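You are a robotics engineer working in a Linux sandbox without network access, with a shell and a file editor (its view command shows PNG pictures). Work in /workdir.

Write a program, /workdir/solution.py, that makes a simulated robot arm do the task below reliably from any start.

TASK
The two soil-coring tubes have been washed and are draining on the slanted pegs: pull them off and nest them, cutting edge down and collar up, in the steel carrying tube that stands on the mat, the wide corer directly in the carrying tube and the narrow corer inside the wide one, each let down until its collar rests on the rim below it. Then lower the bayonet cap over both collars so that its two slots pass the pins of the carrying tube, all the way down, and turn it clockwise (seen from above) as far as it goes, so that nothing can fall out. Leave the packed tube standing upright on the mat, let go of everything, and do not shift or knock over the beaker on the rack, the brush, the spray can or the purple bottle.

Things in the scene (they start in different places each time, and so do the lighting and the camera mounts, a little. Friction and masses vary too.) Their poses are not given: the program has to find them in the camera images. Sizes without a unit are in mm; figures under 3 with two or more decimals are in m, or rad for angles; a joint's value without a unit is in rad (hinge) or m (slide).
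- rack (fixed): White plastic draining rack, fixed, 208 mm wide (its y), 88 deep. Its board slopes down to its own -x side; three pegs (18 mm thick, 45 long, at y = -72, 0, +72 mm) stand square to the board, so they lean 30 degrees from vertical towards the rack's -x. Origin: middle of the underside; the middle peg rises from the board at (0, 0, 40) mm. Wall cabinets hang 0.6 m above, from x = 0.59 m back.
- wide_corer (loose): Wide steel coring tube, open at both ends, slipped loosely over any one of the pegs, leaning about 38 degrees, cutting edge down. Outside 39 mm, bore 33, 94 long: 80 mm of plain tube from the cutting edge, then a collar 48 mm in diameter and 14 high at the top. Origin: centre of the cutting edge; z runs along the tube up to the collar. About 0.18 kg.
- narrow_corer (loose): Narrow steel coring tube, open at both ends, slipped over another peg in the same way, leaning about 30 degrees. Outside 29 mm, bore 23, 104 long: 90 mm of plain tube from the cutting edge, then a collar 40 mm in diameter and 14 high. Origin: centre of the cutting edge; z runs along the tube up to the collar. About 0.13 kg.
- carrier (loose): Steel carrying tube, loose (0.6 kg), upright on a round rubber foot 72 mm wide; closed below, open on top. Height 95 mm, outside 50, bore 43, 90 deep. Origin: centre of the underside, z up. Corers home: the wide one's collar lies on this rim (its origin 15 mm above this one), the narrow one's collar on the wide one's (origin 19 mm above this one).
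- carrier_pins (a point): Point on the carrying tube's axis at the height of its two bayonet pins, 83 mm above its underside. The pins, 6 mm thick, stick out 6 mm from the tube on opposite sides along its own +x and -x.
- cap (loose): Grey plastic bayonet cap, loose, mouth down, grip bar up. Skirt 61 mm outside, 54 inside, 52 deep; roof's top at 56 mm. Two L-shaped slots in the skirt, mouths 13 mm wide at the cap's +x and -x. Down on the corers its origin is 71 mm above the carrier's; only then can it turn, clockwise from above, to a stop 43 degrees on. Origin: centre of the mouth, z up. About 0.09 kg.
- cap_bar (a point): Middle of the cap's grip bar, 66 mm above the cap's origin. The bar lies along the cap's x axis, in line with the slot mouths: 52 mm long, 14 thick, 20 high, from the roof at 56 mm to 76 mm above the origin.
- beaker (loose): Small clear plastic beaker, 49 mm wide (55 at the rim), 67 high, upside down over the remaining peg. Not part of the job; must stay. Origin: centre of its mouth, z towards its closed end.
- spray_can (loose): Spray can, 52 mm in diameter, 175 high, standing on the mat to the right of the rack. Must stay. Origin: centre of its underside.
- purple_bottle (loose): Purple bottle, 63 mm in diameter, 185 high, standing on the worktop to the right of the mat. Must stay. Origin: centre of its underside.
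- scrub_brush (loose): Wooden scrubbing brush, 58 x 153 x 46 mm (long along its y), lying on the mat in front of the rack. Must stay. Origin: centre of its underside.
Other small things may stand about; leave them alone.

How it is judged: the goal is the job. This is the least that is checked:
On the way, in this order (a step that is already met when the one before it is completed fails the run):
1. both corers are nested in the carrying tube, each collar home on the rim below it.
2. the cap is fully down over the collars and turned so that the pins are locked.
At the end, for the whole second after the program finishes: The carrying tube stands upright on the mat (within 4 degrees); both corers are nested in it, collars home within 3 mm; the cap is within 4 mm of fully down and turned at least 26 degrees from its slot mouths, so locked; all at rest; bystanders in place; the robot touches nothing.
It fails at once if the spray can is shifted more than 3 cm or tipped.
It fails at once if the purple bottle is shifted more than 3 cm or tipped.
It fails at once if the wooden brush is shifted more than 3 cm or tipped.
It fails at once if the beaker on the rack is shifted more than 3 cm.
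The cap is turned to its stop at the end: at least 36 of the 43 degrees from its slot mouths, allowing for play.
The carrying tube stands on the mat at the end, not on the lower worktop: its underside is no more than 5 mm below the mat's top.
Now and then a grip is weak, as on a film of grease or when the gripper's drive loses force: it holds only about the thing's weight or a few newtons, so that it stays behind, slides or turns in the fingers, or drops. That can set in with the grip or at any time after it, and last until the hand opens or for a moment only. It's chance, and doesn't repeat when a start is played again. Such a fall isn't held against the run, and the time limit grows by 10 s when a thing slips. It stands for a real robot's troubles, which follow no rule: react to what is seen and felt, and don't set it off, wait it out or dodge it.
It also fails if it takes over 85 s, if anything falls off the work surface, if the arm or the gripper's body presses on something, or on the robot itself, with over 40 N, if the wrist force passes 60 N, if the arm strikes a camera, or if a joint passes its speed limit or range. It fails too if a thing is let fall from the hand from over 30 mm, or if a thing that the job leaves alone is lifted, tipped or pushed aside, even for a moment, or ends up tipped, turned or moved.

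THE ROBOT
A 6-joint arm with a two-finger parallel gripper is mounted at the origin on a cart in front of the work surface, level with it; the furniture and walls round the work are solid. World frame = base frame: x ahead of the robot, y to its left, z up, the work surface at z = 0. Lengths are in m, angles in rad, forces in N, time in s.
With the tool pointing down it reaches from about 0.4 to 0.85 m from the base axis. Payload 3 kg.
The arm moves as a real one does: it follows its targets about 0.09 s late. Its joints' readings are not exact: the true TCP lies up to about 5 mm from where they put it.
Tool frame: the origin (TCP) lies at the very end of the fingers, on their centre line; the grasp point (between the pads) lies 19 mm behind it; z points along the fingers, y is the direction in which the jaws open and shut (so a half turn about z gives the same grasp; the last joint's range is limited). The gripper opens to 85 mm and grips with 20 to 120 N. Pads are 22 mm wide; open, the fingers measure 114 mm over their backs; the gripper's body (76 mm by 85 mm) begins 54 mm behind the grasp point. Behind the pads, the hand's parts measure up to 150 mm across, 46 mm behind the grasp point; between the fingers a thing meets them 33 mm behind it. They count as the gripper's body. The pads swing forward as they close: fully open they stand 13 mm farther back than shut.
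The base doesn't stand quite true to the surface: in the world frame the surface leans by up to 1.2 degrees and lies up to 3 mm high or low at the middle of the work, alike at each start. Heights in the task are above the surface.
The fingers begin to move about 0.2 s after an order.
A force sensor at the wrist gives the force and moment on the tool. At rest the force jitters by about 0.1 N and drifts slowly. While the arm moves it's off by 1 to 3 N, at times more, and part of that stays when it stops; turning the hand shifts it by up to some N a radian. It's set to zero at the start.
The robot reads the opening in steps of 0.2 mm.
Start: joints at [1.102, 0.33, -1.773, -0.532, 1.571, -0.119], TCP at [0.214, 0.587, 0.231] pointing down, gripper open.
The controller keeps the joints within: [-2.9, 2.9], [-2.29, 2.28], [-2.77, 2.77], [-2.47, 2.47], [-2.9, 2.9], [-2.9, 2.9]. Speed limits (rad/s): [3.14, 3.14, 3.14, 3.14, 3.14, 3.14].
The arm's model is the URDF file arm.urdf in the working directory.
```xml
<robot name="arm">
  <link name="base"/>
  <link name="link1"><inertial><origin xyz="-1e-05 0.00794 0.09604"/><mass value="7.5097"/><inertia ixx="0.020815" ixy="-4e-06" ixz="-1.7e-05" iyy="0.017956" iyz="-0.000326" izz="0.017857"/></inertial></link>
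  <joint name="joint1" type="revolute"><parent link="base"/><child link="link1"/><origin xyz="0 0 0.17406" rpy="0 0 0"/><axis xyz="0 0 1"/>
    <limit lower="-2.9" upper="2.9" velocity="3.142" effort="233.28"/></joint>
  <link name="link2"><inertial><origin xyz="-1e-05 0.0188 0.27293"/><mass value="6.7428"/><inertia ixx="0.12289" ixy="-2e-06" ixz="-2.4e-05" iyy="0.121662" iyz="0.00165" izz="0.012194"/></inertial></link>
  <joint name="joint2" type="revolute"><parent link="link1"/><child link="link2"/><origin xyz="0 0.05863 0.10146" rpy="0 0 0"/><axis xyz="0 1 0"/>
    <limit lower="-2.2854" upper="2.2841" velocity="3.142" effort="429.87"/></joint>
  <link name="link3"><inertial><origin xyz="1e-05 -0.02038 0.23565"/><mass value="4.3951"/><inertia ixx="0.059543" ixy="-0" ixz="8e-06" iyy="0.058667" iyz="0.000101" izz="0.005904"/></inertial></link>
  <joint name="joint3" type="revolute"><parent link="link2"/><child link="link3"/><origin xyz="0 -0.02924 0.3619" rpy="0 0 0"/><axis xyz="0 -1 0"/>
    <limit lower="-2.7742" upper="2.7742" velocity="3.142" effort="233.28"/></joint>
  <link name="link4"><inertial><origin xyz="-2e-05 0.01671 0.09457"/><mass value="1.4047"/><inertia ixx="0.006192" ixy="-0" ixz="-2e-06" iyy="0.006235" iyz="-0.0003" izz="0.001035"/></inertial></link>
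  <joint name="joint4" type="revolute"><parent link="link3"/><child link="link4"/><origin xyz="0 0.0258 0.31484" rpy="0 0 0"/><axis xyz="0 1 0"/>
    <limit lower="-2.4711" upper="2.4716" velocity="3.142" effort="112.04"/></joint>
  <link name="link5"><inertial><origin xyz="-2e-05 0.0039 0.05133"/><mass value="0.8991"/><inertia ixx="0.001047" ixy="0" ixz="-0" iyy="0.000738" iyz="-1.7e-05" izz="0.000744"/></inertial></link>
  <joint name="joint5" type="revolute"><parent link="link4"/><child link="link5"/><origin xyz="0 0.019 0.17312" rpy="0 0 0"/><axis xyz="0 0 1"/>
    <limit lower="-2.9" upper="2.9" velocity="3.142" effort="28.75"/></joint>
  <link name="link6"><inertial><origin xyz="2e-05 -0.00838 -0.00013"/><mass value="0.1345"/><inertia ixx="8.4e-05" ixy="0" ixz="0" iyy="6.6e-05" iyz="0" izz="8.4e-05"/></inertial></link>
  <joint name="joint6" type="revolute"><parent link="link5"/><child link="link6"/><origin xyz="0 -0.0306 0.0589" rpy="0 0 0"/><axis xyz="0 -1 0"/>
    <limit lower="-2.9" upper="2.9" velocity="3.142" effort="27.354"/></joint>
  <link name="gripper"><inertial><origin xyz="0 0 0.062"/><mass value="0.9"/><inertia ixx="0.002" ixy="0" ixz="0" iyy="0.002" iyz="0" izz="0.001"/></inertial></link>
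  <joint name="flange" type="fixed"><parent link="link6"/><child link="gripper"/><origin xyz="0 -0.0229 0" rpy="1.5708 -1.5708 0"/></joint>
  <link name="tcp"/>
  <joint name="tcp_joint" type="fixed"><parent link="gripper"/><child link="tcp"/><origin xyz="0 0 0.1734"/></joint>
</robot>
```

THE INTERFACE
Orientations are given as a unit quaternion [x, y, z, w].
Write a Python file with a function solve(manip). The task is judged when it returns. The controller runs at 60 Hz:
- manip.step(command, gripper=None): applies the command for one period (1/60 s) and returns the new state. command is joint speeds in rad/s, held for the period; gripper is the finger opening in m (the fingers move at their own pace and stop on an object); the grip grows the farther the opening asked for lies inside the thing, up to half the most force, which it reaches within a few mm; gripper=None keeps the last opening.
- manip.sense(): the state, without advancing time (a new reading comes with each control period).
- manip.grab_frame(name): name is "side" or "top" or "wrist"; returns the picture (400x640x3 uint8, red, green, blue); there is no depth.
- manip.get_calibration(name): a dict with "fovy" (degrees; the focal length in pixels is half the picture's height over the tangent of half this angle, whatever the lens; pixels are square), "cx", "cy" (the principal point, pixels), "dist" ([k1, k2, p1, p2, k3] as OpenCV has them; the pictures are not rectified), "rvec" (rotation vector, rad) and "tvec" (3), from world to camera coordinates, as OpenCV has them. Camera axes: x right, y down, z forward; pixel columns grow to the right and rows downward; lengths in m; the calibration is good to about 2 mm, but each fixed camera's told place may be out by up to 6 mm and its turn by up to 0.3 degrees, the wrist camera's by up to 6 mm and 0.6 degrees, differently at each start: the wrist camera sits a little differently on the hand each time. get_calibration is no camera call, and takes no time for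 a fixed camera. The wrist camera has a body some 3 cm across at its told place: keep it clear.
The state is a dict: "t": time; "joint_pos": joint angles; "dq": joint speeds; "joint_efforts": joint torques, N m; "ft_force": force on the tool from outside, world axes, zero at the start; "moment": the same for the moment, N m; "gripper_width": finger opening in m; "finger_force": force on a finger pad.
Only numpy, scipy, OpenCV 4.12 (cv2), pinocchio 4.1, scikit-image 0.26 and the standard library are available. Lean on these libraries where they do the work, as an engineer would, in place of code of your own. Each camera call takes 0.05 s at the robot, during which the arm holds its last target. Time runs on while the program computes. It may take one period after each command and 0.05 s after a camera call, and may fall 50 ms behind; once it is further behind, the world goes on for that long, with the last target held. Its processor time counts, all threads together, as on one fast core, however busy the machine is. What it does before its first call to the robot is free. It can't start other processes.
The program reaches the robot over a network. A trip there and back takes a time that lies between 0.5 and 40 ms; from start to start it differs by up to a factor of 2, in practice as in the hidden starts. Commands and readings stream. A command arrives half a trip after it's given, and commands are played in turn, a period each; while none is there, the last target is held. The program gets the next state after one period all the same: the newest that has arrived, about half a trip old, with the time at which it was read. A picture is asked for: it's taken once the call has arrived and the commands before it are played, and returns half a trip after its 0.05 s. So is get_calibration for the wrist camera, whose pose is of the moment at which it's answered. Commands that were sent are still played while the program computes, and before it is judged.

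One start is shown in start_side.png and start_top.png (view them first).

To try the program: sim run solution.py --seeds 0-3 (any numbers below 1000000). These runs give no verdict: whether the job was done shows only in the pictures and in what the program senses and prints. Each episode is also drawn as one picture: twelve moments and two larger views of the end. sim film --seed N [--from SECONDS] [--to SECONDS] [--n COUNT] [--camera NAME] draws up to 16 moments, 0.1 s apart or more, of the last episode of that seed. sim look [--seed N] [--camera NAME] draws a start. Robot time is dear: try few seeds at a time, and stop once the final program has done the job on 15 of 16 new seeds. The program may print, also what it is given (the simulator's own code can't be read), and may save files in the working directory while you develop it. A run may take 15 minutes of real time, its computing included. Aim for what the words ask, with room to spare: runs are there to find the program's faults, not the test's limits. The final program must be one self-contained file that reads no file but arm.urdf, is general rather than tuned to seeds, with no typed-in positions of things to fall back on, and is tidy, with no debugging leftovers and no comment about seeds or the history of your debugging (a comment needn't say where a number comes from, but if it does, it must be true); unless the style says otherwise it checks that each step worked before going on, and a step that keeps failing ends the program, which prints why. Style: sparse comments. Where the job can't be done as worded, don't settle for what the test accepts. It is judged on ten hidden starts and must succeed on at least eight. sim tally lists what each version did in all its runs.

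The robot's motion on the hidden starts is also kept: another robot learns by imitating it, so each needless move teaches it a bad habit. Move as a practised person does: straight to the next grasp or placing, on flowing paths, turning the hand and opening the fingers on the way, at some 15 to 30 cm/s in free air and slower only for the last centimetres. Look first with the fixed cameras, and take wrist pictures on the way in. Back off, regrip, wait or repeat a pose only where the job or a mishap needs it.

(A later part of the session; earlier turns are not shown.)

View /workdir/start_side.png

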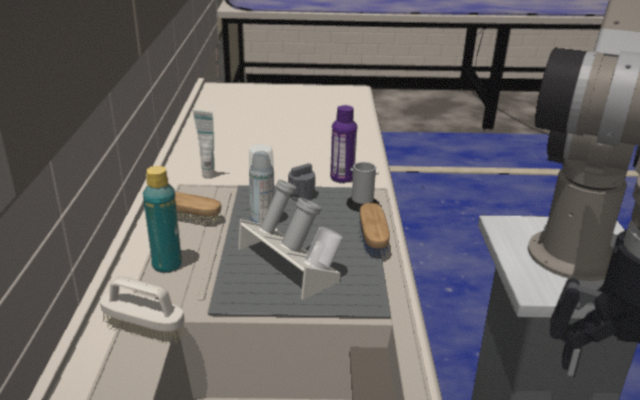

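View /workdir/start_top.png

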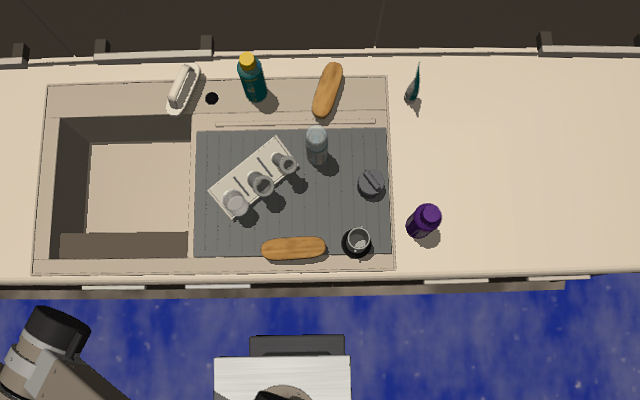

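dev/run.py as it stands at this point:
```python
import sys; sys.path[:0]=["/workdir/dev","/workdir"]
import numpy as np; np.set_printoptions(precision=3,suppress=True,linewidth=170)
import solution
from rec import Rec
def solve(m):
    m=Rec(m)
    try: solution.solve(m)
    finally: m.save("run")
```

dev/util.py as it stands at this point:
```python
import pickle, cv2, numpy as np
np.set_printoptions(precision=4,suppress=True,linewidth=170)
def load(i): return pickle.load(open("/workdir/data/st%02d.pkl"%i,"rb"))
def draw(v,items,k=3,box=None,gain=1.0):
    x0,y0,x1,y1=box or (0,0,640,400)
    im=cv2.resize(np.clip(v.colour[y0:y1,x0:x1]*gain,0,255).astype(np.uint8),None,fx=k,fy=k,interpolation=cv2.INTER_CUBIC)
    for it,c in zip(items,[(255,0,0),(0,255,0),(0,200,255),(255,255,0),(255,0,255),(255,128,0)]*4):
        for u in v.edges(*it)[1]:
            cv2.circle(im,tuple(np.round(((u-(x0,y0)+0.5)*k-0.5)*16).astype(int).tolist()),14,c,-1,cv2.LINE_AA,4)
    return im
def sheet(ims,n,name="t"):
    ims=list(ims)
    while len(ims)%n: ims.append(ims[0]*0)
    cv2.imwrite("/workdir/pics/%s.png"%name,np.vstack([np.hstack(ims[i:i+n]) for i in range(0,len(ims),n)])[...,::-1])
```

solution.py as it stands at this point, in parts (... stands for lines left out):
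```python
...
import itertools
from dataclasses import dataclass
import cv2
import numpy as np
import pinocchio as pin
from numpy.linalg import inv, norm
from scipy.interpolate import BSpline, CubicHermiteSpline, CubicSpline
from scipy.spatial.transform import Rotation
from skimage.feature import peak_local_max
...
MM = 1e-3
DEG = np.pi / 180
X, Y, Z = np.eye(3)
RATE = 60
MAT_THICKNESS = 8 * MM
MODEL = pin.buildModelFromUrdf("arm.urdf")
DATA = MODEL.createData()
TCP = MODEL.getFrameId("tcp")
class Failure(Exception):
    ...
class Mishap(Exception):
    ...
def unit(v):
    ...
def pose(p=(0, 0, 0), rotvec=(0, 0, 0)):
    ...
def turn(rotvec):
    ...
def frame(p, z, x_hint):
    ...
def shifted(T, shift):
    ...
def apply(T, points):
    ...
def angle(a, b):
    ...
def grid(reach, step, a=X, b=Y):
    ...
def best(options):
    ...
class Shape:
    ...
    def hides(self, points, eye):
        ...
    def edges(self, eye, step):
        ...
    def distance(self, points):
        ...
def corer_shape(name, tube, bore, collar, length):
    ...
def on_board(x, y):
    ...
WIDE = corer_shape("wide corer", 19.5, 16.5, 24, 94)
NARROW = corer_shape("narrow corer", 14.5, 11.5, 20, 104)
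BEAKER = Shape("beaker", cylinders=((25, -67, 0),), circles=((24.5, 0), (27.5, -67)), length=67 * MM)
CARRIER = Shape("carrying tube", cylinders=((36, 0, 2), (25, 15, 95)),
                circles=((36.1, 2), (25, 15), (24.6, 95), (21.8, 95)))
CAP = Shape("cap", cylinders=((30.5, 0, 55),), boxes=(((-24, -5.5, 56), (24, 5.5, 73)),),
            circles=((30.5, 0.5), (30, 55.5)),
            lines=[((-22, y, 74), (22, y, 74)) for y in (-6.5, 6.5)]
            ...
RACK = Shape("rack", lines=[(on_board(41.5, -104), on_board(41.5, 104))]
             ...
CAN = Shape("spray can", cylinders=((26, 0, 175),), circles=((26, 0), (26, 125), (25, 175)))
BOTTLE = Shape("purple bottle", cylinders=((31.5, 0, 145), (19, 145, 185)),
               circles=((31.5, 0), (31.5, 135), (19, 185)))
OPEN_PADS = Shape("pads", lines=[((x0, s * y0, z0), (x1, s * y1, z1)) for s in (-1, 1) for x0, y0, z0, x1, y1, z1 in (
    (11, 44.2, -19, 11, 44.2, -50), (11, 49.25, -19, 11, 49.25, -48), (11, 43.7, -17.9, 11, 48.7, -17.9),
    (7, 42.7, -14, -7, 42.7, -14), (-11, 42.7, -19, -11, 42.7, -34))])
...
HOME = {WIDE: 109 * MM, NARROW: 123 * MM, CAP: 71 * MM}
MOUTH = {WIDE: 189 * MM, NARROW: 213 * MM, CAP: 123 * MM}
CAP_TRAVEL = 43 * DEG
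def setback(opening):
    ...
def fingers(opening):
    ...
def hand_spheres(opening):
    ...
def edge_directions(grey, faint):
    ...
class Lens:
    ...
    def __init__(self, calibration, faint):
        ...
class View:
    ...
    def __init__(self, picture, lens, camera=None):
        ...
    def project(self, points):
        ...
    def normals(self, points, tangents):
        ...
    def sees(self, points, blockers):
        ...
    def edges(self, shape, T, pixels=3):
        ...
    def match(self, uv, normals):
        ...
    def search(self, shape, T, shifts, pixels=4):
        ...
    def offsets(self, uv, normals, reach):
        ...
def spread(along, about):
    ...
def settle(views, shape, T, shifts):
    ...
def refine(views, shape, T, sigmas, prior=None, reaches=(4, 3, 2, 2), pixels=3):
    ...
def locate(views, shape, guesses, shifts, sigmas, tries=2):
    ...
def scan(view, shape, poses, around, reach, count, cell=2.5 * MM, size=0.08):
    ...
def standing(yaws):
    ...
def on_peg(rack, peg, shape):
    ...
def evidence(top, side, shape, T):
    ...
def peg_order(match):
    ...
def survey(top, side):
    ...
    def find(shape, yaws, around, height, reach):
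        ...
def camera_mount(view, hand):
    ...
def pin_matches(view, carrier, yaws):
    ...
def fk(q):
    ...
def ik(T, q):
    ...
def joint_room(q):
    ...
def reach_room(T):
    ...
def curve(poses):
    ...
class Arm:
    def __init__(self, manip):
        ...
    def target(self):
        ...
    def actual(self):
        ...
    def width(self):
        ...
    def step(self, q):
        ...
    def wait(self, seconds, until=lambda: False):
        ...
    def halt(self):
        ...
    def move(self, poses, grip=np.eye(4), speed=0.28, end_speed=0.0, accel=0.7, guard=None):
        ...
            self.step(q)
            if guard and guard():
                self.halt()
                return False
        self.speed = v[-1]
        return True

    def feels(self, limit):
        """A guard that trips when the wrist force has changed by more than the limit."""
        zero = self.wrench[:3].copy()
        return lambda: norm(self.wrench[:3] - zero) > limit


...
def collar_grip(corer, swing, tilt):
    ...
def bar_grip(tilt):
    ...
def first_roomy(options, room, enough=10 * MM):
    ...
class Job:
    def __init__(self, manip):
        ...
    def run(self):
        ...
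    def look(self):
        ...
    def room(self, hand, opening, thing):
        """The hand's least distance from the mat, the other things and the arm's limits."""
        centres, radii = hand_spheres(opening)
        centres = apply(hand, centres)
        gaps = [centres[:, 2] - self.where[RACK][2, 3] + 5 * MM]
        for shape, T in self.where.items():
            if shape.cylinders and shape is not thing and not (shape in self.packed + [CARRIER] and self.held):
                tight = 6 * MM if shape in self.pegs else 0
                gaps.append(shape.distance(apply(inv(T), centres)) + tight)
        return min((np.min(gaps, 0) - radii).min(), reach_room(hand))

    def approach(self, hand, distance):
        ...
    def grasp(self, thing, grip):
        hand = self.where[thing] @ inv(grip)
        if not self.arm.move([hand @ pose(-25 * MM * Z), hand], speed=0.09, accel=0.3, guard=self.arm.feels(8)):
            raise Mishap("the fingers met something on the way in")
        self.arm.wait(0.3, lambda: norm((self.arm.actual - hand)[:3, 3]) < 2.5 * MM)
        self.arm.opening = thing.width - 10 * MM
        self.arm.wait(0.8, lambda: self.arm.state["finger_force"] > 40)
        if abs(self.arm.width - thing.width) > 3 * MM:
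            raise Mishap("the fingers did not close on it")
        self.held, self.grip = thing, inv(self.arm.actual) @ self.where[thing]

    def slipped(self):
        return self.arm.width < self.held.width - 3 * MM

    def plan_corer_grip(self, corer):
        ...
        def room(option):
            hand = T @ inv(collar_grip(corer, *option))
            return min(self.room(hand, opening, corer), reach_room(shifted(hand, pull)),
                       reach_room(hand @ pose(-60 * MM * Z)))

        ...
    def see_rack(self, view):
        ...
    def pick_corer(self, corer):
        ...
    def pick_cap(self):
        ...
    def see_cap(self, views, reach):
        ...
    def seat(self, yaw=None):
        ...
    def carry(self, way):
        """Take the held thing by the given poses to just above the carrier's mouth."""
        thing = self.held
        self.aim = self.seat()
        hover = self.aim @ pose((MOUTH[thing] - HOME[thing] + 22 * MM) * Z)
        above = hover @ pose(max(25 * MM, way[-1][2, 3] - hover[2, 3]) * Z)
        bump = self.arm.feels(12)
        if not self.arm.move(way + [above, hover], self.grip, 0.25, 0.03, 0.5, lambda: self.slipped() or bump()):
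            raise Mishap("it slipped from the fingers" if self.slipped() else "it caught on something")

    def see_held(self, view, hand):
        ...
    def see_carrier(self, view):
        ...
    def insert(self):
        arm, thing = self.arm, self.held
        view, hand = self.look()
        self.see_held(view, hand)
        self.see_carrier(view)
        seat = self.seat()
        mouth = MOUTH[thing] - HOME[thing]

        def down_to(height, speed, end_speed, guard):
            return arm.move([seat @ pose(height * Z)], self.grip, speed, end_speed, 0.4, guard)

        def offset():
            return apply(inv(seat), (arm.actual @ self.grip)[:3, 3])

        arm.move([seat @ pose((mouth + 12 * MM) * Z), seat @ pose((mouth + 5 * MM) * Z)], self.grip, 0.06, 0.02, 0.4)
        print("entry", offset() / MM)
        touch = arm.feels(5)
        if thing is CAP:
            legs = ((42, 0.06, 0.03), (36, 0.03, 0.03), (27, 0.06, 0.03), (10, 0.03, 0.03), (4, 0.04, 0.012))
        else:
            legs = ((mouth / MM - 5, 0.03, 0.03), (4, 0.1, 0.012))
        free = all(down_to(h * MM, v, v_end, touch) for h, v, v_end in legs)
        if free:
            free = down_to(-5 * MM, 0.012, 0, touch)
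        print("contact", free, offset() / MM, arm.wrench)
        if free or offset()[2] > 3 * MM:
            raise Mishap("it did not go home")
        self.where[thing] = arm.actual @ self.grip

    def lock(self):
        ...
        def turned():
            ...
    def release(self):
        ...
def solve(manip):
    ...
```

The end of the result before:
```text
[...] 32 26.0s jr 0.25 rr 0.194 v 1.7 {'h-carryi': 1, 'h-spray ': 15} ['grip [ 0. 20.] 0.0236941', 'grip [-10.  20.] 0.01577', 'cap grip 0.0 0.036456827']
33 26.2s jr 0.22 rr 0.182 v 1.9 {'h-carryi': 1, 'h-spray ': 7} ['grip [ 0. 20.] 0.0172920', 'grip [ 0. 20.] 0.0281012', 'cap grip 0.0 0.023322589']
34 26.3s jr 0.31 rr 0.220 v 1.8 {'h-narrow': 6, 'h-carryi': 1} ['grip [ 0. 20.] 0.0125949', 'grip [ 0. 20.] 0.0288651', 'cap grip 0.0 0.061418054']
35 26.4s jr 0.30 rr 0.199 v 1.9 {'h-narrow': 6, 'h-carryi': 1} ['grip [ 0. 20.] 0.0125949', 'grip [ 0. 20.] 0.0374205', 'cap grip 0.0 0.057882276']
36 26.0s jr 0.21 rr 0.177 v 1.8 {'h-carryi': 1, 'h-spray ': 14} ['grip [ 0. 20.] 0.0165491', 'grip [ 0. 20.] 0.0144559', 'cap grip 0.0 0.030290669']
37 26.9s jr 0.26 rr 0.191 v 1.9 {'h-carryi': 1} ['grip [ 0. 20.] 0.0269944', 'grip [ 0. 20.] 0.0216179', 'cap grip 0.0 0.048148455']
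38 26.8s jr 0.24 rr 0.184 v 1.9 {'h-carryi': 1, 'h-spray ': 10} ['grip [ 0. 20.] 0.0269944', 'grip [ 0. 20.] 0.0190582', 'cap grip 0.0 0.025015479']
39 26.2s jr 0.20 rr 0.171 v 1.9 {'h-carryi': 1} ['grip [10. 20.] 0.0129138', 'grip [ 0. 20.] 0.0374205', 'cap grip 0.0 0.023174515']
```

```bash
cd /workdir; python - <<'E'
s=open("solution.py").read()
s=s.replace('''                tight = 6 * MM if shape in self.pegs else 0
                gaps.append(shape.distance(apply(inv(T), centres)) + tight)''','''                doubt = 16 * MM if shape in (CAN, BOTTLE) else -6 * MM if shape in self.pegs else 0
                gaps.append(shape.distance(apply(inv(T), centres)) - doubt)''')
s=s.replace('''reach_room(shifted(hand, pull)),
                       reach_room(hand @ pose(-60 * MM * Z)))''','''self.room(shifted(hand, pull), opening, corer),
                       self.room(hand @ pose(-30 * MM * Z), opening, corer))''')
open("solution.py","w").write(s)
E
python dev/dry.py 40 | sed "s/'h-carryi': 1//; s/'h-narrow': 6//"| cut -c1-170; sim run dev/run.py --seeds 0-1
```

```text
0 26.1s jr 0.24 rr 0.188 v 1.9 {} ['grip [ 0. 20.] 0.0197048', 'grip [ 0. 20.] 0.0276464', 'cap grip 0.0 0.021263621']
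1 25.8s jr 0.23 rr 0.210 v 1.7 {, } ['grip [ 0. 20.] 0.0125265', 'grip [ 0. 20.] 0.0317754', 'cap grip 20.0 0.01803542']
2 25.6s jr 0.19 rr 0.174 v 1.9 {, } ['grip [ 0. 20.] 0.0125949', 'grip [ 0. 20.] 0.0273739', 'cap grip 20.0 0.01829500']
3 26.1s jr 0.32 rr 0.188 v 1.9 {, } ['grip [ 0. 20.] 0.0125949', 'grip [-20.  20.] 0.01392', 'cap grip 0.0 0.030643635']
4 26.6s jr 0.27 rr 0.194 v 1.7 {, } ['grip [ 0. 20.] 0.0125949', 'grip [ 0. 20.] 0.0227263', 'cap grip 0.0 0.021678321']
5 26.6s jr 0.22 rr 0.195 v 1.8 {, 'o-spray ': 18} ['grip [-30.  20.] 0.01432', 'grip [ 0. 20.] 0.0225622', 'cap grip 0.0 0.016622213']
6 26.5s jr 0.23 rr 0.181 v 1.9 {, } ['grip [ 0. 20.] 0.0125949', 'grip [ 0. 20.] 0.0188533', 'cap grip 0.0 0.023666239']
7 27.2s jr 0.19 rr 0.184 v 1.9 {} ['grip [ 0. 20.] 0.0215100', 'grip [ 0. 20.] 0.0212455', 'cap grip -10.0 0.0145930']
8 26.6s jr 0.31 rr 0.209 v 1.7 {, } ['grip [ 0. 20.] 0.0125949', 'grip [ 0. 20.] 0.0273464', 'cap grip 0.0 0.025924425']
9 26.5s jr 0.33 rr 0.230 v 1.9 {, } ['grip [ 0. 20.] 0.0125949', 'grip [ 0. 20.] 0.0341671', 'cap grip 0.0 0.014398117']
10 26.2s jr 0.28 rr 0.201 v 1.9 {, } ['grip [ 0. 20.] 0.0125949', 'grip [ 0. 20.] 0.0365174', 'cap grip 20.0 0.00629159']
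11 26.6s jr 0.21 rr 0.171 v 1.9 {, , 'o-narrow': 18} ['grip [ 0. 25.] 0.0127144', 'grip [ 0. 20.] 0.0209127', 'cap grip 0.0 0.023538559']
12 26.6s jr 0.21 rr 0.173 v 1.8 {} ['grip [ 0. 20.] 0.0269944', 'grip [ 0. 20.] 0.0160725', 'cap grip 10.0 0.01265285']
13 26.5s jr 0.29 rr 0.228 v 1.4 {, } ['grip [ 0. 20.] 0.0121501', 'grip [ 0. 20.] 0.0374205', 'cap grip 0.0 0.023760999']
14 26.0s jr 0.23 rr 0.210 v 1.7 {, } ['grip [ 0. 20.] 0.0125949', 'grip [ 0. 20.] 0.0314270', 'cap grip 0.0 0.017813365']
15 26.9s jr 0.22 rr 0.168 v 1.9 {} ['grip [ 0. 20.] 0.0269944', 'grip [ 0. 25.] 0.0119901', 'cap grip 0.0 0.018451657']
16 26.7s jr 0.23 rr 0.210 v 1.9 {, } ['grip [-10.  20.] 0.01132', 'grip [ 0. 20.] 0.0299938', 'cap grip 0.0 0.017977349']
17 25.4s jr 0.23 rr 0.185 v 1.9 {} ['grip [ 0. 20.] 0.0190036', 'grip [-20.  20.] 0.01060', 'cap grip 0.0 0.023761033']
18 28.5s jr 0.22 rr 0.169 v 1.8 {, } ['grip [ 0. 20.] 0.0125949', 'grip [ 0. 25.] 0.0123241', 'cap grip 0.0 0.022200909']
19 27.1s jr 0.29 rr 0.200 v 1.9 {} ['grip [-10.  20.] 0.01424', 'grip [ 0. 20.] 0.0242828', 'cap grip 0.0 0.018847338']
20 26.7s jr 0.21 rr 0.177 v 1.9 {} ['grip [ 0. 20.] 0.0167173', 'grip [-20.  20.] 0.01698', 'cap grip 0.0 0.025619293']
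21 27.4s jr 0.33 rr 0.227 v 1.9 {, } ['grip [ 0. 20.] 0.0125949', 'grip [ 0. 20.] 0.0339371', 'cap grip 0.0 0.014108083']
22 26.3s jr 0.26 rr 0.208 v 1.3 {, } ['grip [ 0. 20.] 0.0125949', 'grip [ 0. 20.] 0.0267666', 'cap grip 0.0 0.020919216']
23 27.0s jr 0.19 rr 0.168 v 1.9 {, } ['grip [ 0. 20.] 0.0125949', 'grip [ 0. 20.] 0.0108187', 'cap grip 0.0 0.018653052']
24 26.7s jr 0.14 rr 0.169 v 1.4 {, , 'h-purple': 17} ['grip [ 0. 20.] 0.0116600', 'grip [ 0. 20.] 0.0292887', 'cap grip -20.0 0.0017893']
25 26.2s jr 0.25 rr 0.191 v 1.9 {, } ['grip [ 0. 20.] 0.0125949', 'grip [ 0. 20.] 0.0356655', 'cap grip 10.0 0.01866714']
26 26.2s jr 0.25 rr 0.192 v 1.7 {, } ['grip [ 0. 20.] 0.0125949', 'grip [ 0. 20.] 0.0354173', 'cap grip 0.0 0.016101327']
27 27.0s jr 0.23 rr 0.179 v 1.9 {} ['grip [-10.  20.] 0.01116', 'grip [ 0. 20.] 0.0181913', 'cap grip 0.0 0.022769937']
28 27.1s jr 0.22 rr 0.178 v 1.8 {} ['grip [ 0. 20.] 0.0130067', 'grip [ 0. 20.] 0.0174830', 'cap grip 0.0 0.033008788']
29 26.4s jr 0.23 rr 0.172 v 1.9 {} ['grip [ 0. 20.] 0.0114969', 'grip [ 0. 25.] 0.0158271', 'cap grip 0.0 0.023856481']
30 25.5s jr 0.20 rr 0.170 v 1.9 {} ['grip [ 0. 25.] 0.0132161', 'grip [ 0. 20.] 0.0191121', 'cap grip 0.0 0.046900346']
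31 26.1s jr 0.20 rr 0.174 v 1.9 {, } ['grip [ 0. 20.] 0.0125949', 'grip [ 0. 20.] 0.0331631', 'cap grip 0.0 0.019478713']
32 26.0s jr 0.25 rr 0.194 v 1.7 {} ['grip [ 0. 20.] 0.0236941', 'grip [-40.  20.] 0.01468', 'cap grip 0.0 0.020456827']
33 26.3s jr 0.22 rr 0.182 v 1.9 {} ['grip [ 0. 20.] 0.0172920', 'grip [ 0. 20.] 0.0121012', 'cap grip 0.0 0.023322589']
34 26.3s jr 0.31 rr 0.220 v 1.8 {, } ['grip [ 0. 20.] 0.0125949', 'grip [ 0. 20.] 0.0128651', 'cap grip 0.0 0.049066144']
35 26.4s jr 0.30 rr 0.199 v 1.9 {, } ['grip [ 0. 20.] 0.0125949', 'grip [ 0. 20.] 0.0374205', 'cap grip 0.0 0.045306266']
36 26.0s jr 0.21 rr 0.177 v 1.8 {} ['grip [ 0. 20.] 0.0165491', 'grip [-30.  20.] 0.01471', 'cap grip 0.0 0.014290669']
37 26.9s jr 0.26 rr 0.191 v 1.9 {} ['grip [ 0. 20.] 0.0148277', 'grip [ 0. 20.] 0.0216179', 'cap grip 0.0 0.032148455']
38 29.8s jr 0.24 rr 0.184 v 1.9 {} ['grip [ 0. 20.] 0.0269944', 'grip [ 0. 20.] 0.0190582', 'cap grip 0.0 0.025015479']
39 26.5s jr 0.18 rr 0.171 v 1.9 {} ['grip [10. 20.] 0.0129138', 'grip [ 0. 20.] 0.0258517', 'cap grip -10.0 0.0154030']
seed 0: ran (6.47 s, 0.38 s of it while the program computed)
  peaks (forces smoothed over 0.04 s; joint_speed as a share of its limit): {'wrist_N': 16.18, 'joint_speed': 0.2}
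  printed:
    grip [ 0. 20.] 0.01253716120190667
    rack 0.8311688311688312 [-6.625 -3.624 -1.136]
    corer 0.7470817120622568 [ 2.282  0.537 -1.089] 28.833175374440835
    seat 0.016568500683446737
    wide corer: it slipped from the fingers
    stopped: no recovery
    saved run 3
seed 1: ran (5.69 s, 0.39 s of it while the program computed)
  peaks (forces smoothed over 0.04 s; joint_speed as a share of its limit): {'wrist_N': 16.73, 'joint_speed': 0.22}
  printed:
    grip [ 0. 20.] 0.01969807867014904
    rack 0.7339449541284404 [  1.216 -11.53    0.573]
    corer 0.788235294117647 [ 2.481  1.042 -1.126] 28.943250095259433
    seat 0.012898530278139177
    wide corer: it slipped from the fingers
    stopped: no recovery
    saved run 2
seed 0 drawn, picture: /workdir/pics/film_48_0.png
seed 1 drawn, picture: /workdir/pics/film_48_1.png
2 run
```

```bash
cd /workdir; cat > dev/lg.py <<'E'
import sys; sys.path[:0]=["/workdir/dev","/workdir"]
from solution import *
from util import *
np.set_printoptions(precision=2)
D=pickle.load(open("data/run%03d.pkl"%int(sys.argv[1]),"rb")); a,b=float(sys.argv[2]),float(sys.argv[3]); n=int(sys.argv[4])
q=np.array(D["pics"][0]["before"]["joint_pos"])
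for k,(c,g,s) in enumerate(D["log"]):
    q=q+c/60
    if a<=s["t"]<=b and k%n==0:
        T=fk(s["joint_pos"]); print("%.2f"%s["t"],T[:3,3]*1e3,"yaw %.1f"%(np.arctan2(T[0,1],-T[1,1])/DEG),"err",(fk(q)-T)[:3,3]*1e3,"F",s["ft_force"],"M",s["moment"],"g %.1f w %.1f f %.1f"%(g*1e3,s["gripper_width"]*1e3,s["finger_force"]))
E
python dev/lg.py 3 3.7 7 2; sim film --seed 0 --from 4.2 --to 5.5 --n 8 --camera wrist
```

```text
3.74 [549.05 -23.63 171.51] yaw 34.4 err [ 3.08 -0.5  -4.2 ] F [ 0.71 -0.77 -0.62] M [-0.09  0.08 -0.01] g 62.0 w 61.9 f 0.0
3.77 [549.66 -23.79 170.47] yaw 34.4 err [ 2.45 -0.32 -5.15] F [ 0.86 -0.73  0.16] M [-0.09  0.08 -0.01] g 62.0 w 61.9 f 0.0
3.81 [550.22 -23.88 169.7 ] yaw 34.4 err [ 1.89 -0.22 -6.68] F [ 0.9  -0.61  0.35] M [-0.07  0.07 -0.  ] g 62.0 w 61.9 f 0.0
3.84 [550.71 -23.97 168.58] yaw 34.4 err [ 1.42 -0.11 -8.19] F [ 0.98 -0.37  0.95] M [-0.06  0.08 -0.  ] g 62.0 w 61.9 f 0.0
3.88 [551.08 -24.05 166.94] yaw 34.4 err [ 1.07  0.02 -9.41] F [ 1.16 -0.17  0.92] M [-0.07  0.07 -0.01] g 62.0 w 61.9 f 0.0
3.91 [551.37 -24.12 164.8 ] yaw 34.4 err [  0.82   0.14 -10.23] F [ 1.17 -0.2   0.19] M [-0.07  0.08 -0.01] g 62.0 w 61.9 f 0.0
3.94 [551.69 -24.2  162.34] yaw 34.4 err [  0.56   0.27 -10.75] F [ 0.45  0.05 -0.18] M [-0.07  0.08 -0.01] g 62.0 w 61.9 f 0.0
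3.98 [552.03 -24.28 159.68] yaw 34.4 err [  0.29   0.43 -11.05] F [ 0.64 -0.49  0.34] M [-0.07  0.07 -0.01] g 62.0 w 61.9 f 0.0
4.01 [552.4  -24.37 156.91] yaw 34.4 err [  0.01   0.61 -11.25] F [0.8  0.19 0.25] M [-0.07  0.07 -0.01] g 62.0 w 61.9 f 0.0
4.04 [552.78 -24.46 154.08] yaw 34.4 err [ -0.27   0.8  -11.38] F [ 0.76 -0.4   0.75] M [-0.07  0.08 -0.01] g 62.0 w 61.9 f 0.0
4.08 [553.17 -24.55 151.24] yaw 34.4 err [ -0.53   1.01 -11.51] F [ 1.14 -0.72  0.79] M [-0.06  0.07 -0.01] g 62.0 w 61.9 f 0.0
4.11 [553.57 -24.64 148.4 ] yaw 34.4 err [ -0.79   1.23 -11.63] F [ 1.19 -0.56  0.59] M [-0.07  0.07 -0.01] g 62.0 w 61.9 f 0.0
4.14 [553.98 -24.74 145.56] yaw 34.4 err [ -1.03   1.47 -11.76] F [ 0.8  -1.24 -0.04] M [-0.08  0.06 -0.01] g 62.0 w 61.9 f 0.0
4.17 [554.39 -24.83 142.74] yaw 34.4 err [ -1.25   1.72 -11.9 ] F [ 0.79 -0.98  0.42] M [-0.07  0.07 -0.01] g 62.0 w 61.9 f 0.0
4.21 [554.8  -24.98 139.91] yaw 34.4 err [ -1.45   2.04 -12.03] F [ 1.46 -0.34  0.59] M [-0.05  0.06 -0.01] g 62.0 w 61.9 f 0.0
4.24 [555.15 -25.41 137.06] yaw 34.4 err [ -1.58   2.66 -12.1 ] F [ 0.99 -0.82  0.77] M [-0.08  0.06 -0.01] g 62.0 w 61.9 f 0.0
4.28 [555.51 -25.77 134.2 ] yaw 34.3 err [ -1.71   3.22 -12.  ] F [ 1.03 -0.51  0.74] M [-0.07  0.07 -0.  ] g 62.0 w 61.9 f 0.0
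4.31 [555.9  -26.04 131.37] yaw 34.2 err [ -1.87   3.66 -11.61] F [ 0.87 -0.54 -0.13] M [-0.09  0.07 -0.01] g 62.0 w 61.9 f 0.0
4.34 [556.28 -25.94 128.59] yaw 34.2 err [ -2.04   3.74 -10.93] F [ 1.38 -0.93  0.36] M [-0.09  0.01 -0.02] g 62.0 w 61.9 f 0.0
4.38 [556.24 -25.56 125.62] yaw 34.2 err [-1.82  3.5  -9.74] F [0.29 0.2  0.22] M [-0.07  0.06 -0.02] g 62.0 w 61.9 f 0.0
4.41 [556.08 -25.08 122.77] yaw 34.2 err [-1.5   3.16 -8.35] F [0.35 0.24 0.07] M [-0.08  0.07 -0.01] g 62.0 w 61.9 f 0.0
4.44 [555.96 -24.6  120.26] yaw 34.2 err [-1.25  2.78 -6.97] F [ 0.91 -0.54 -0.1 ] M [-0.07  0.07 -0.02] g 62.0 w 61.9 f 0.0
4.47 [555.89 -24.14 118.14] yaw 34.2 err [-1.09  2.39 -5.66] F [ 1.07  0.17 -0.46] M [-0.08  0.06 -0.01] g 62.0 w 61.9 f 0.0
4.51 [555.85 -23.72 116.39] yaw 34.2 err [-0.99  2.01 -4.4 ] F [ 1.   -0.41 -0.27] M [-0.08  0.07 -0.01] g 62.0 w 61.9 f 0.0
4.54 [555.81 -23.35 115.01] yaw 34.3 err [-0.94  1.66 -3.18] F [ 1.04  0.05 -0.22] M [-0.07  0.06 -0.01] g 62.0 w 61.9 f 0.0
4.58 [555.78 -23.03 113.99] yaw 34.3 err [-0.9   1.34 -2.15] F [ 0.84 -0.22 -0.33] M [-0.07  0.07 -0.01] g 62.0 w 61.9 f 0.0
4.61 [555.73 -22.77 113.31] yaw 34.3 err [-0.85  1.09 -1.47] F [ 0.76 -0.2   0.05] M [-0.07  0.06 -0.01] g 38.0 w 61.9 f 0.0
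4.64 [555.68 -22.57 112.92] yaw 34.3 err [-0.8   0.88 -1.09] F [ 0.95 -0.42  0.06] M [-0.08  0.07 -0.  ] g 38.0 w 61.9 f 0.0
4.67 [555.63 -22.41 112.72] yaw 34.3 err [-0.76  0.72 -0.89] F [ 0.66 -0.44 -0.  ] M [-0.07  0.06 -0.01] g 38.0 w 61.9 f 0.0
4.71 [555.6  -22.28 112.64] yaw 34.3 err [-0.72  0.6  -0.81] F [ 0.68 -0.46  0.32] M [-0.08  0.07 -0.01] g 38.0 w 61.9 f 0.0
4.74 [555.56 -22.19 112.6 ] yaw 34.3 err [-0.69  0.5  -0.77] F [ 0.67 -0.44  0.3 ] M [-0.07  0.07 -0.01] g 38.0 w 61.9 f 0.0
4.78 [555.53 -22.11 112.57] yaw 34.3 err [-0.65  0.42 -0.74] F [ 0.65 -0.56  0.27] M [-0.07  0.05 -0.01] g 38.0 w 61.9 f 0.0
4.81 [555.49 -22.04 112.54] yaw 34.3 err [-0.61  0.36 -0.71] F [ 0.64 -0.55  0.19] M [-0.07  0.06 -0.01] g 38.0 w 61.9 f 0.0
4.84 [555.45 -21.99 112.51] yaw 34.3 err [-0.57  0.31 -0.68] F [ 0.78 -0.28  0.16] M [-0.08  0.06 -0.01] g 38.0 w 59.5 f 0.0
4.88 [555.41 -21.95 112.48] yaw 34.3 err [-0.54  0.26 -0.65] F [ 0.78 -0.51  0.08] M [-0.08  0.06 -0.01] g 38.0 w 55.0 f 0.0
4.91 [555.38 -21.92 112.45] yaw 34.3 err [-0.5   0.24 -0.62] F [ 0.96 -0.43  0.04] M [-0.07  0.07 -0.  ] g 38.0 w 50.1 f 0.0
4.94 [555.52 -21.98 112.66] yaw 34.3 err [-0.64  0.29 -0.83] F [-9.76 -2.71 25.23] M [0.15 1.57 0.22] g 38.0 w 45.6 f 48.4
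4.97 [555.77 -22.03 112.97] yaw 34.3 err [-1.    0.27 -0.89] F [-5.87 -1.53 13.93] M [0.18 1.1  0.19] g 38.0 w 45.1 f 59.1
5.01 [555.77 -22.03 112.98] yaw 34.3 err [-1.33  0.05 -0.17] F [-6.3  -1.12 14.55] M [0.2  1.12 0.2 ] g 38.0 w 45.1 f 59.1
5.04 [555.77 -22.03 112.98] yaw 34.3 err [-1.86 -0.31  1.05] F [-6.63 -1.28 14.69] M [0.19 1.13 0.19] g 38.0 w 45.1 f 59.1
5.08 [555.77 -22.03 112.98] yaw 34.3 err [-2.62 -0.82  2.77] F [-6.41 -1.14 14.63] M [0.19 1.14 0.19] g 38.0 w 45.1 f 59.1
5.11 [555.71 -22.02 113.  ] yaw 34.3 err [-3.53 -1.48  4.94] F [-3.44 -1.33 11.63] M [0.11 0.67 0.1 ] g 38.0 w 45.1 f 59.1
5.14 [555.21 -21.9  113.41] yaw 34.3 err [ 0.3  -0.06 -0.27] F [ 0.85 -0.65 -2.83] M [-0.08  0.03 -0.01] g 38.0 w 44.9 f 61.3
picture: /workdir/pics/part_0_0.png
```

View /workdir/pics/part_0_0.png

```bash
cd /workdir; python dev/lg.py 2 4.1 7 1 | tail -22; python dev/lg.py 3 3.0 3.75 3
```

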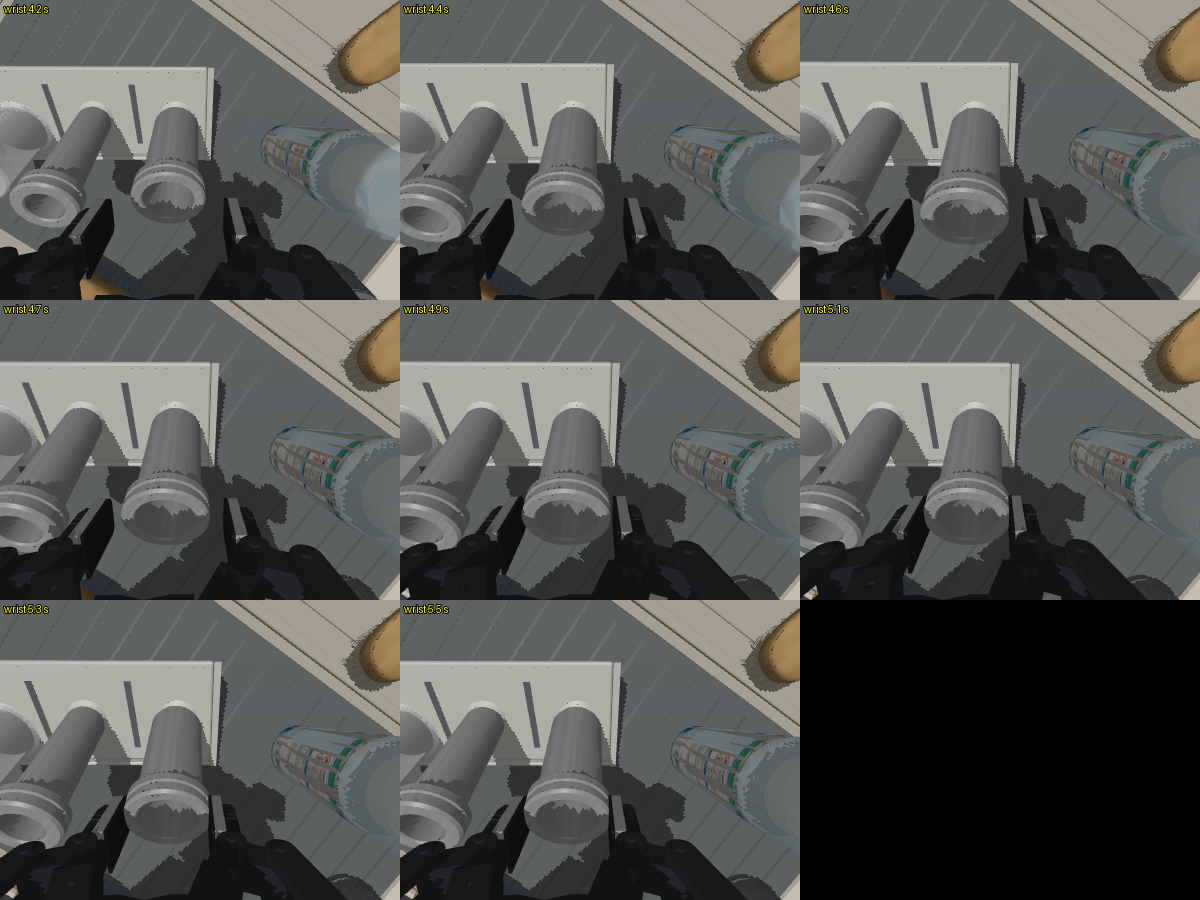

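```text
4.10 [462.84 100.3  114.48] yaw 55.6 err [-0.9   1.26 -0.88] F [-0.42  0.03 -0.34] M [-0.1   0.05  0.01] g 38.0 w 61.9 f 0.0
4.12 [462.84 100.28 114.44] yaw 55.6 err [-0.89  1.29 -0.85] F [-0.18  0.02 -0.05] M [-0.1   0.06  0.  ] g 38.0 w 61.9 f 0.0
4.13 [462.83 100.25 114.42] yaw 55.6 err [-0.88  1.31 -0.82] F [-0.21 -0.01 -0.24] M [-0.09  0.06 -0.  ] g 38.0 w 61.9 f 0.0
4.15 [462.82 100.23 114.39] yaw 55.6 err [-0.87  1.33 -0.79] F [-0.15 -0.06 -0.12] M [-0.1   0.06  0.  ] g 38.0 w 61.9 f 0.0
4.17 [462.81 100.21 114.37] yaw 55.6 err [-0.86  1.35 -0.77] F [-0.41  0.01 -0.22] M [-0.1   0.06  0.01] g 38.0 w 61.9 f 0.0
4.18 [462.8  100.2  114.35] yaw 55.6 err [-0.85  1.37 -0.75] F [-0.23 -0.08 -0.11] M [-0.1   0.05 -0.01] g 38.0 w 61.9 f 0.0
4.20 [462.79 100.18 114.33] yaw 55.6 err [-0.85  1.39 -0.73] F [-0.24 -0.12 -0.21] M [-0.08  0.06  0.01] g 38.0 w 61.4 f 0.0
4.22 [462.78 100.16 114.31] yaw 55.6 err [-0.84  1.41 -0.71] F [-0.27 -0.16 -0.24] M [-0.1   0.06  0.  ] g 38.0 w 59.5 f 0.0
4.23 [462.77 100.15 114.29] yaw 55.6 err [-0.83  1.42 -0.69] F [-0.13 -0.22 -0.25] M [-0.1   0.05  0.  ] g 38.0 w 57.2 f 0.0
4.25 [462.76 100.13 114.27] yaw 55.6 err [-0.82  1.43 -0.67] F [-0.24 -0.15 -0.34] M [-0.09  0.06  0.01] g 38.0 w 55.0 f 0.0
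4.27 [462.75 100.12 114.26] yaw 55.6 err [-0.81  1.45 -0.66] F [-0.21 -0.07 -0.18] M [-0.1   0.06 -0.  ] g 38.0 w 52.5 f 0.0
4.28 [462.74 100.13 114.24] yaw 55.6 err [-0.79  1.43 -0.64] F [-3.26  0.93  2.36] M [0.18 0.65 0.13] g 38.0 w 50.1 f 1.6
4.30 [462.73 100.11 114.23] yaw 55.6 err [-0.78  1.46 -0.63] F [0.38 0.16 0.59] M [-0.08 -0.15 -0.  ] g 38.0 w 47.7 f 1.5
4.32 [462.86 100.05 114.39] yaw 55.6 err [-0.92  1.51 -0.79] F [-12.32  -6.6   24.21] M [-0.49  2.03  0.31] g 38.0 w 45.4 f 46.9
4.33 [463.01  99.99 114.56] yaw 55.6 err [-1.08  1.55 -0.9 ] F [-10.8   -4.23  20.65] M [-0.21  1.81  0.32] g 38.0 w 45.1 f 58.0
4.35 [463.12  99.97 114.68] yaw 55.6 err [-1.25  1.49 -0.84] F [-7.77 -3.08 14.61] M [-0.18  1.36  0.24] g 38.0 w 44.9 f 59.0
4.37 [463.12  99.96 114.69] yaw 55.6 err [ 0.    0.01 -0.  ] F [-8.23 -3.52 14.87] M [-0.24  1.32  0.21] g 38.0 w 44.9 f 59.0
3.01 [468.75 109.07 217.19] yaw 42.3 err [ 17.85 -26.99  -4.14] F [-0.87 -1.68  0.5 ] M [-0.06  0.06 -0.  ] g 62.0 w 61.9 f 0.0
3.06 [475.5   97.07 215.8 ] yaw 41.6 err [ 17.88 -27.01  -4.58] F [ 0.83 -0.11  1.41] M [-0.06  0.06 -0.01] g 62.0 w 61.9 f 0.0
3.11 [482.26  85.08 214.25] yaw 40.9 err [ 17.91 -27.02  -5.06] F [1.61 0.88 0.12] M [-0.07  0.05 -0.  ] g 62.0 w 61.9 f 0.0
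3.16 [489.04  73.13 212.54] yaw 40.2 err [ 17.95 -27.    -5.63] F [ 0.14 -0.33 -0.36] M [-0.07  0.06 -0.02] g 62.0 w 61.9 f 0.0
3.21 [495.84  61.22 210.62] yaw 39.5 err [ 17.98 -26.94  -6.32] F [ 0.23 -1.06  0.32] M [-0.07  0.06 -0.01] g 62.0 w 61.9 f 0.0
3.26 [502.67  49.36 208.46] yaw 38.8 err [ 18.01 -26.82  -7.16] F [ 1.4  -0.09  0.56] M [-0.07  0.07 -0.01] g 62.0 w 61.9 f 0.0
3.31 [509.52  37.57 206.01] yaw 38.1 err [ 18.03 -26.61  -8.26] F [ 1.69 -1.35  0.19] M [-0.08  0.07 -0.01] g 62.0 w 61.9 f 0.0
3.36 [516.41  25.88 203.17] yaw 37.4 err [ 17.6  -25.53  -9.45] F [ 0.67 -1.44 -0.09] M [-0.07  0.07 -0.01] g 62.0 w 61.9 f 0.0
3.41 [523.23  14.48 199.85] yaw 36.7 err [ 16.39 -23.04 -10.49] F [-0.   -1.08  0.9 ] M [-0.09  0.07 -0.01] g 62.0 w 61.9 f 0.0
3.46 [529.64   3.93 196.06] yaw 36.1 err [ 14.69 -19.55 -11.45] F [ 1.11 -0.6   0.62] M [-0.1   0.06 -0.02] g 62.0 w 61.9 f 0.0
3.51 [535.34  -5.38 191.85] yaw 35.5 err [ 12.68 -15.28 -12.31] F [ 1.77 -0.42 -0.47] M [-0.1   0.05 -0.01] g 62.0 w 61.9 f 0.0
3.56 [540.21 -12.9  187.25] yaw 35.1 err [ 10.24 -10.45 -12.7 ] F [ 1.76 -2.36 -0.11] M [-0.13  0.05 -0.02] g 62.0 w 61.9 f 0.0
3.61 [544.04 -18.36 182.36] yaw 34.7 err [  7.69  -5.81 -12.07] F [ 1.1  -0.83 -1.08] M [-0.15  0.05 -0.01] g 62.0 w 61.9 f 0.0
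3.74 [549.05 -23.63 171.51] yaw 34.4 err [ 3.08 -0.5  -4.2 ] F [ 0.71 -0.77 -0.62] M [-0.09  0.08 -0.01] g 62.0 w 61.9 f 0.0
```

```bash
cd /workdir; python - <<'E'
s=open("solution.py").read()
s=s.replace('''    def feels(self''','''    def slide(self, goal, grip, profile, gate, guard):
        """Bring the frame `grip` onto the goal's z axis by the gate's height, and go on down that axis.

        The profile lists (height, speed) in mm, lowest first. Returns False if the guard stopped it.
        """
        heights, speeds = np.transpose(profile) * MM
        start = inv(goal) @ self.target @ grip
        height, aside, askew = start[2, 3], start[:3, 3] * [1, 1, 0], pin.log3(start[:3, :3])
        duration = 0.2 + max(norm(aside) / 0.03, norm(askew) / 0.4)
        trim, lined_up = np.zeros(3), False

        def left(t):
            return (1 + np.cos(np.pi * np.clip(t / duration, 0, 1))) / 2

        for t in itertools.count(1 / RATE, 1 / RATE):
            error = (inv(goal) @ self.actual @ grip)[:3, 3] * [1, 1, 0]
            if t > LAG:
                trim = (trim + (aside * left(t - LAG) - error) * 3 / RATE).clip(-3 * MM, 3 * MM)
            lined_up |= t > duration + (0 if norm(error) < 0.6 * MM else 0.8)
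            wanted = np.interp(height, heights, speeds)
            if not lined_up:
                wanted = min(wanted, max(height - gate, 0) / max(duration - t, 0.12))
            self.speed += np.clip(wanted - self.speed, -0.8 / RATE, 0.5 / RATE)
            height = max(height - self.speed / RATE, heights[0])
            self.step(ik(goal @ pose(height * Z + aside * left(t) + trim, askew * left(t)) @ inv(grip), self.q))
            if guard():
                self.halt()
                return False
            if height <= heights[0]:
                self.speed = 0.0
                return True

    def feels(self''')
s=s.replace("RATE = 60\n","RATE = 60\nLAG = 0.11\n")
s=s.replace('''        if not self.arm.move([hand @ pose(-25 * MM * Z), hand], speed=0.09, accel=0.3, guard=self.arm.feels(8)):
            raise Mishap("the fingers met something on the way in")
        self.arm.wait(0.3, lambda: norm((self.arm.actual - hand)[:3, 3]) < 2.5 * MM)
''','''        back = turn(np.pi * X)
        if not self.arm.slide(hand @ back, back, ((0, 20), (8, 60), (25, 120)), 14 * MM, self.arm.feels(8)):
            raise Mishap("the fingers met something on the way in")
''')
s=s.replace('''        if abs(self.arm.width - thing.width) > 3 * MM:''','''        if abs(self.arm.width - thing.width + 2 * MM) > 4 * MM:''').replace("self.held.width - 3 * MM","self.held.width - 7 * MM").replace("thing.width - 10 * MM","thing.width - 12 * MM")
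s=s.replace('''        bump = self.arm.feels(12)
        if not self.arm.move(way + [above, hover], self.grip, 0.25, 0.03, 0.5, lambda: self.slipped() or bump()):''','''        clear = self.arm.state["t"] + 0.35

        def guard():
            return self.slipped() or norm(self.arm.wrench[:3]) > (14 if self.arm.state["t"] > clear else 40)

        if not self.arm.move(way + [above, hover @ pose(10 * MM * Z), hover], self.grip, 0.25, 0.03, 0.5, guard):''')
a=s.index("        def down_to("); b=s.index('        print("contact"')
s=s[:a]+'''        def offset():
            return apply(inv(seat), (arm.actual @ self.grip)[:3, 3])

        if thing is CAP:
            profile = ((-5, 8), (2, 8), (6, 30), (11, 25), (18, 25), (24, 45), (55, 45), (70, 70))
        else:
            entry = mouth / MM
            profile = ((-5, 8), (2, 8), (10, 55), (25, 110), (entry - 20, 110), (entry - 5, 25), (entry + 3, 25), (entry + 15, 60))
        free = arm.slide(seat, self.grip, profile, mouth + 2 * MM, arm.feels(5))
'''+s[b:]
open("solution.py","w").write(s)
E
sim run dev/run.py --seeds 0-1
```

```text
seed 0: ran (10.42 s, 0.38 s of it while the program computed)
  peaks (forces smoothed over 0.04 s; joint_speed as a share of its limit): {'wrist_N': 15.67, 'joint_speed': 0.38}
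  printed:
    grip [ 0. 20.] 0.01253716120190667
    rack 0.8311688311688312 [-6.625 -3.624 -1.136]
    corer 0.7470817120622568 [ 2.282  0.537 -1.089] 28.833175374440835
    seat 0.01600389062246273
    held 0.6498516320474778 [ 1.303  1.396  0.423 -0.863  0.469  0.   ]
    carrier 0.9253731343283582 [ 0.652 -1.065  3.113] [0.02  0.009 1.   ]
    seat 0.019779197677669988
    contact False [ 0.703  0.251 70.952] [-1.11  -1.021  2.975 -0.076  0.137 -0.01 ]
    wide corer: it did not go home
    stopped: no recovery
    saved run 4
seed 1: ran (28.5 s, 0.48 s of it while the program computed)
  peaks (forces smoothed over 0.04 s; joint_speed as a share of its limit): {'wrist_N': 15.67, 'joint_speed': 0.59}
  printed:
    grip [ 0. 20.] 0.01969807867014904
    rack 0.7339449541284404 [  1.216 -11.53    0.573]
    corer 0.788235294117647 [ 2.481  1.042 -1.126] 28.943250095259433
    seat 0.014742575891142619
    held 0.6219512195121951 [ 1.012  1.343 -0.026 -0.691  0.242 -0.001]
    carrier 0.8916256157635468 [-0.301  0.752  0.098] [0.017 0.007 1.   ]
    seat 0.03354970886891986
    contact False [-1.106  0.193 -0.192] [-0.63   1.341  4.607  0.042  0.329 -0.087]
    grip [ 0. 20.] 0.027641269626045253
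    rack 0.7972972972972973 [ 0.84   1.786 -2.314]
    corer 0.8246445497630331 [3.281 2.066 1.07 ] 28.897927172764142
    seat 0.020810482442555366
    held 0.6691449814126395 [ 0.697  0.65   0.333 -0.699  0.393  0.01 ]
    carrier 0.9172413793103448 [-0.067 -0.294  0.736] [0.016 0.01  1.   ]
    wide 0.8285714285714286 [ -0.651  -0.345 109.   ]
    seat 0.02100782934022498
    contact False [-0.247 -0.346 -0.568] [-0.897  0.771  5.715 -0.011  0.334 -0.088]
    cap 0.735593220338983 [-2.38  -1.036  1.964] -18.48372293260281
    cap grip 0.0 0.023864935179284858
    cap 0.7330508474576272 [-0.123 -0.057 -0.441] -18.35544174345861
    pins -7.499999999999999 31.334742 [np.float64(-7.499999999999999), np.float64(-9.0)]
    held 0.732620320855615 [-0.048  0.063 -1.346  0.126  0.343 -0.209]
    carrier 0.9741379310344828 [-0.807  1.465 -0.963] [ 0.02  -0.003  1.   ]
    pins -8.0 43.70862 [np.float64(-7.499999999999999), np.float64(-9.0), np.float64(-9.0)]
    contact True [-0.23  -0.68  -3.434] [-0.711  1.084  4.114  0.22  -0.086 -0.008]
    cap: it did not go home
    stopped: no recovery
    saved run 5
seed 0 drawn, picture: /workdir/pics/film_50_0.png
seed 1 drawn, picture: /workdir/pics/film_50_1.png
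2 run
```

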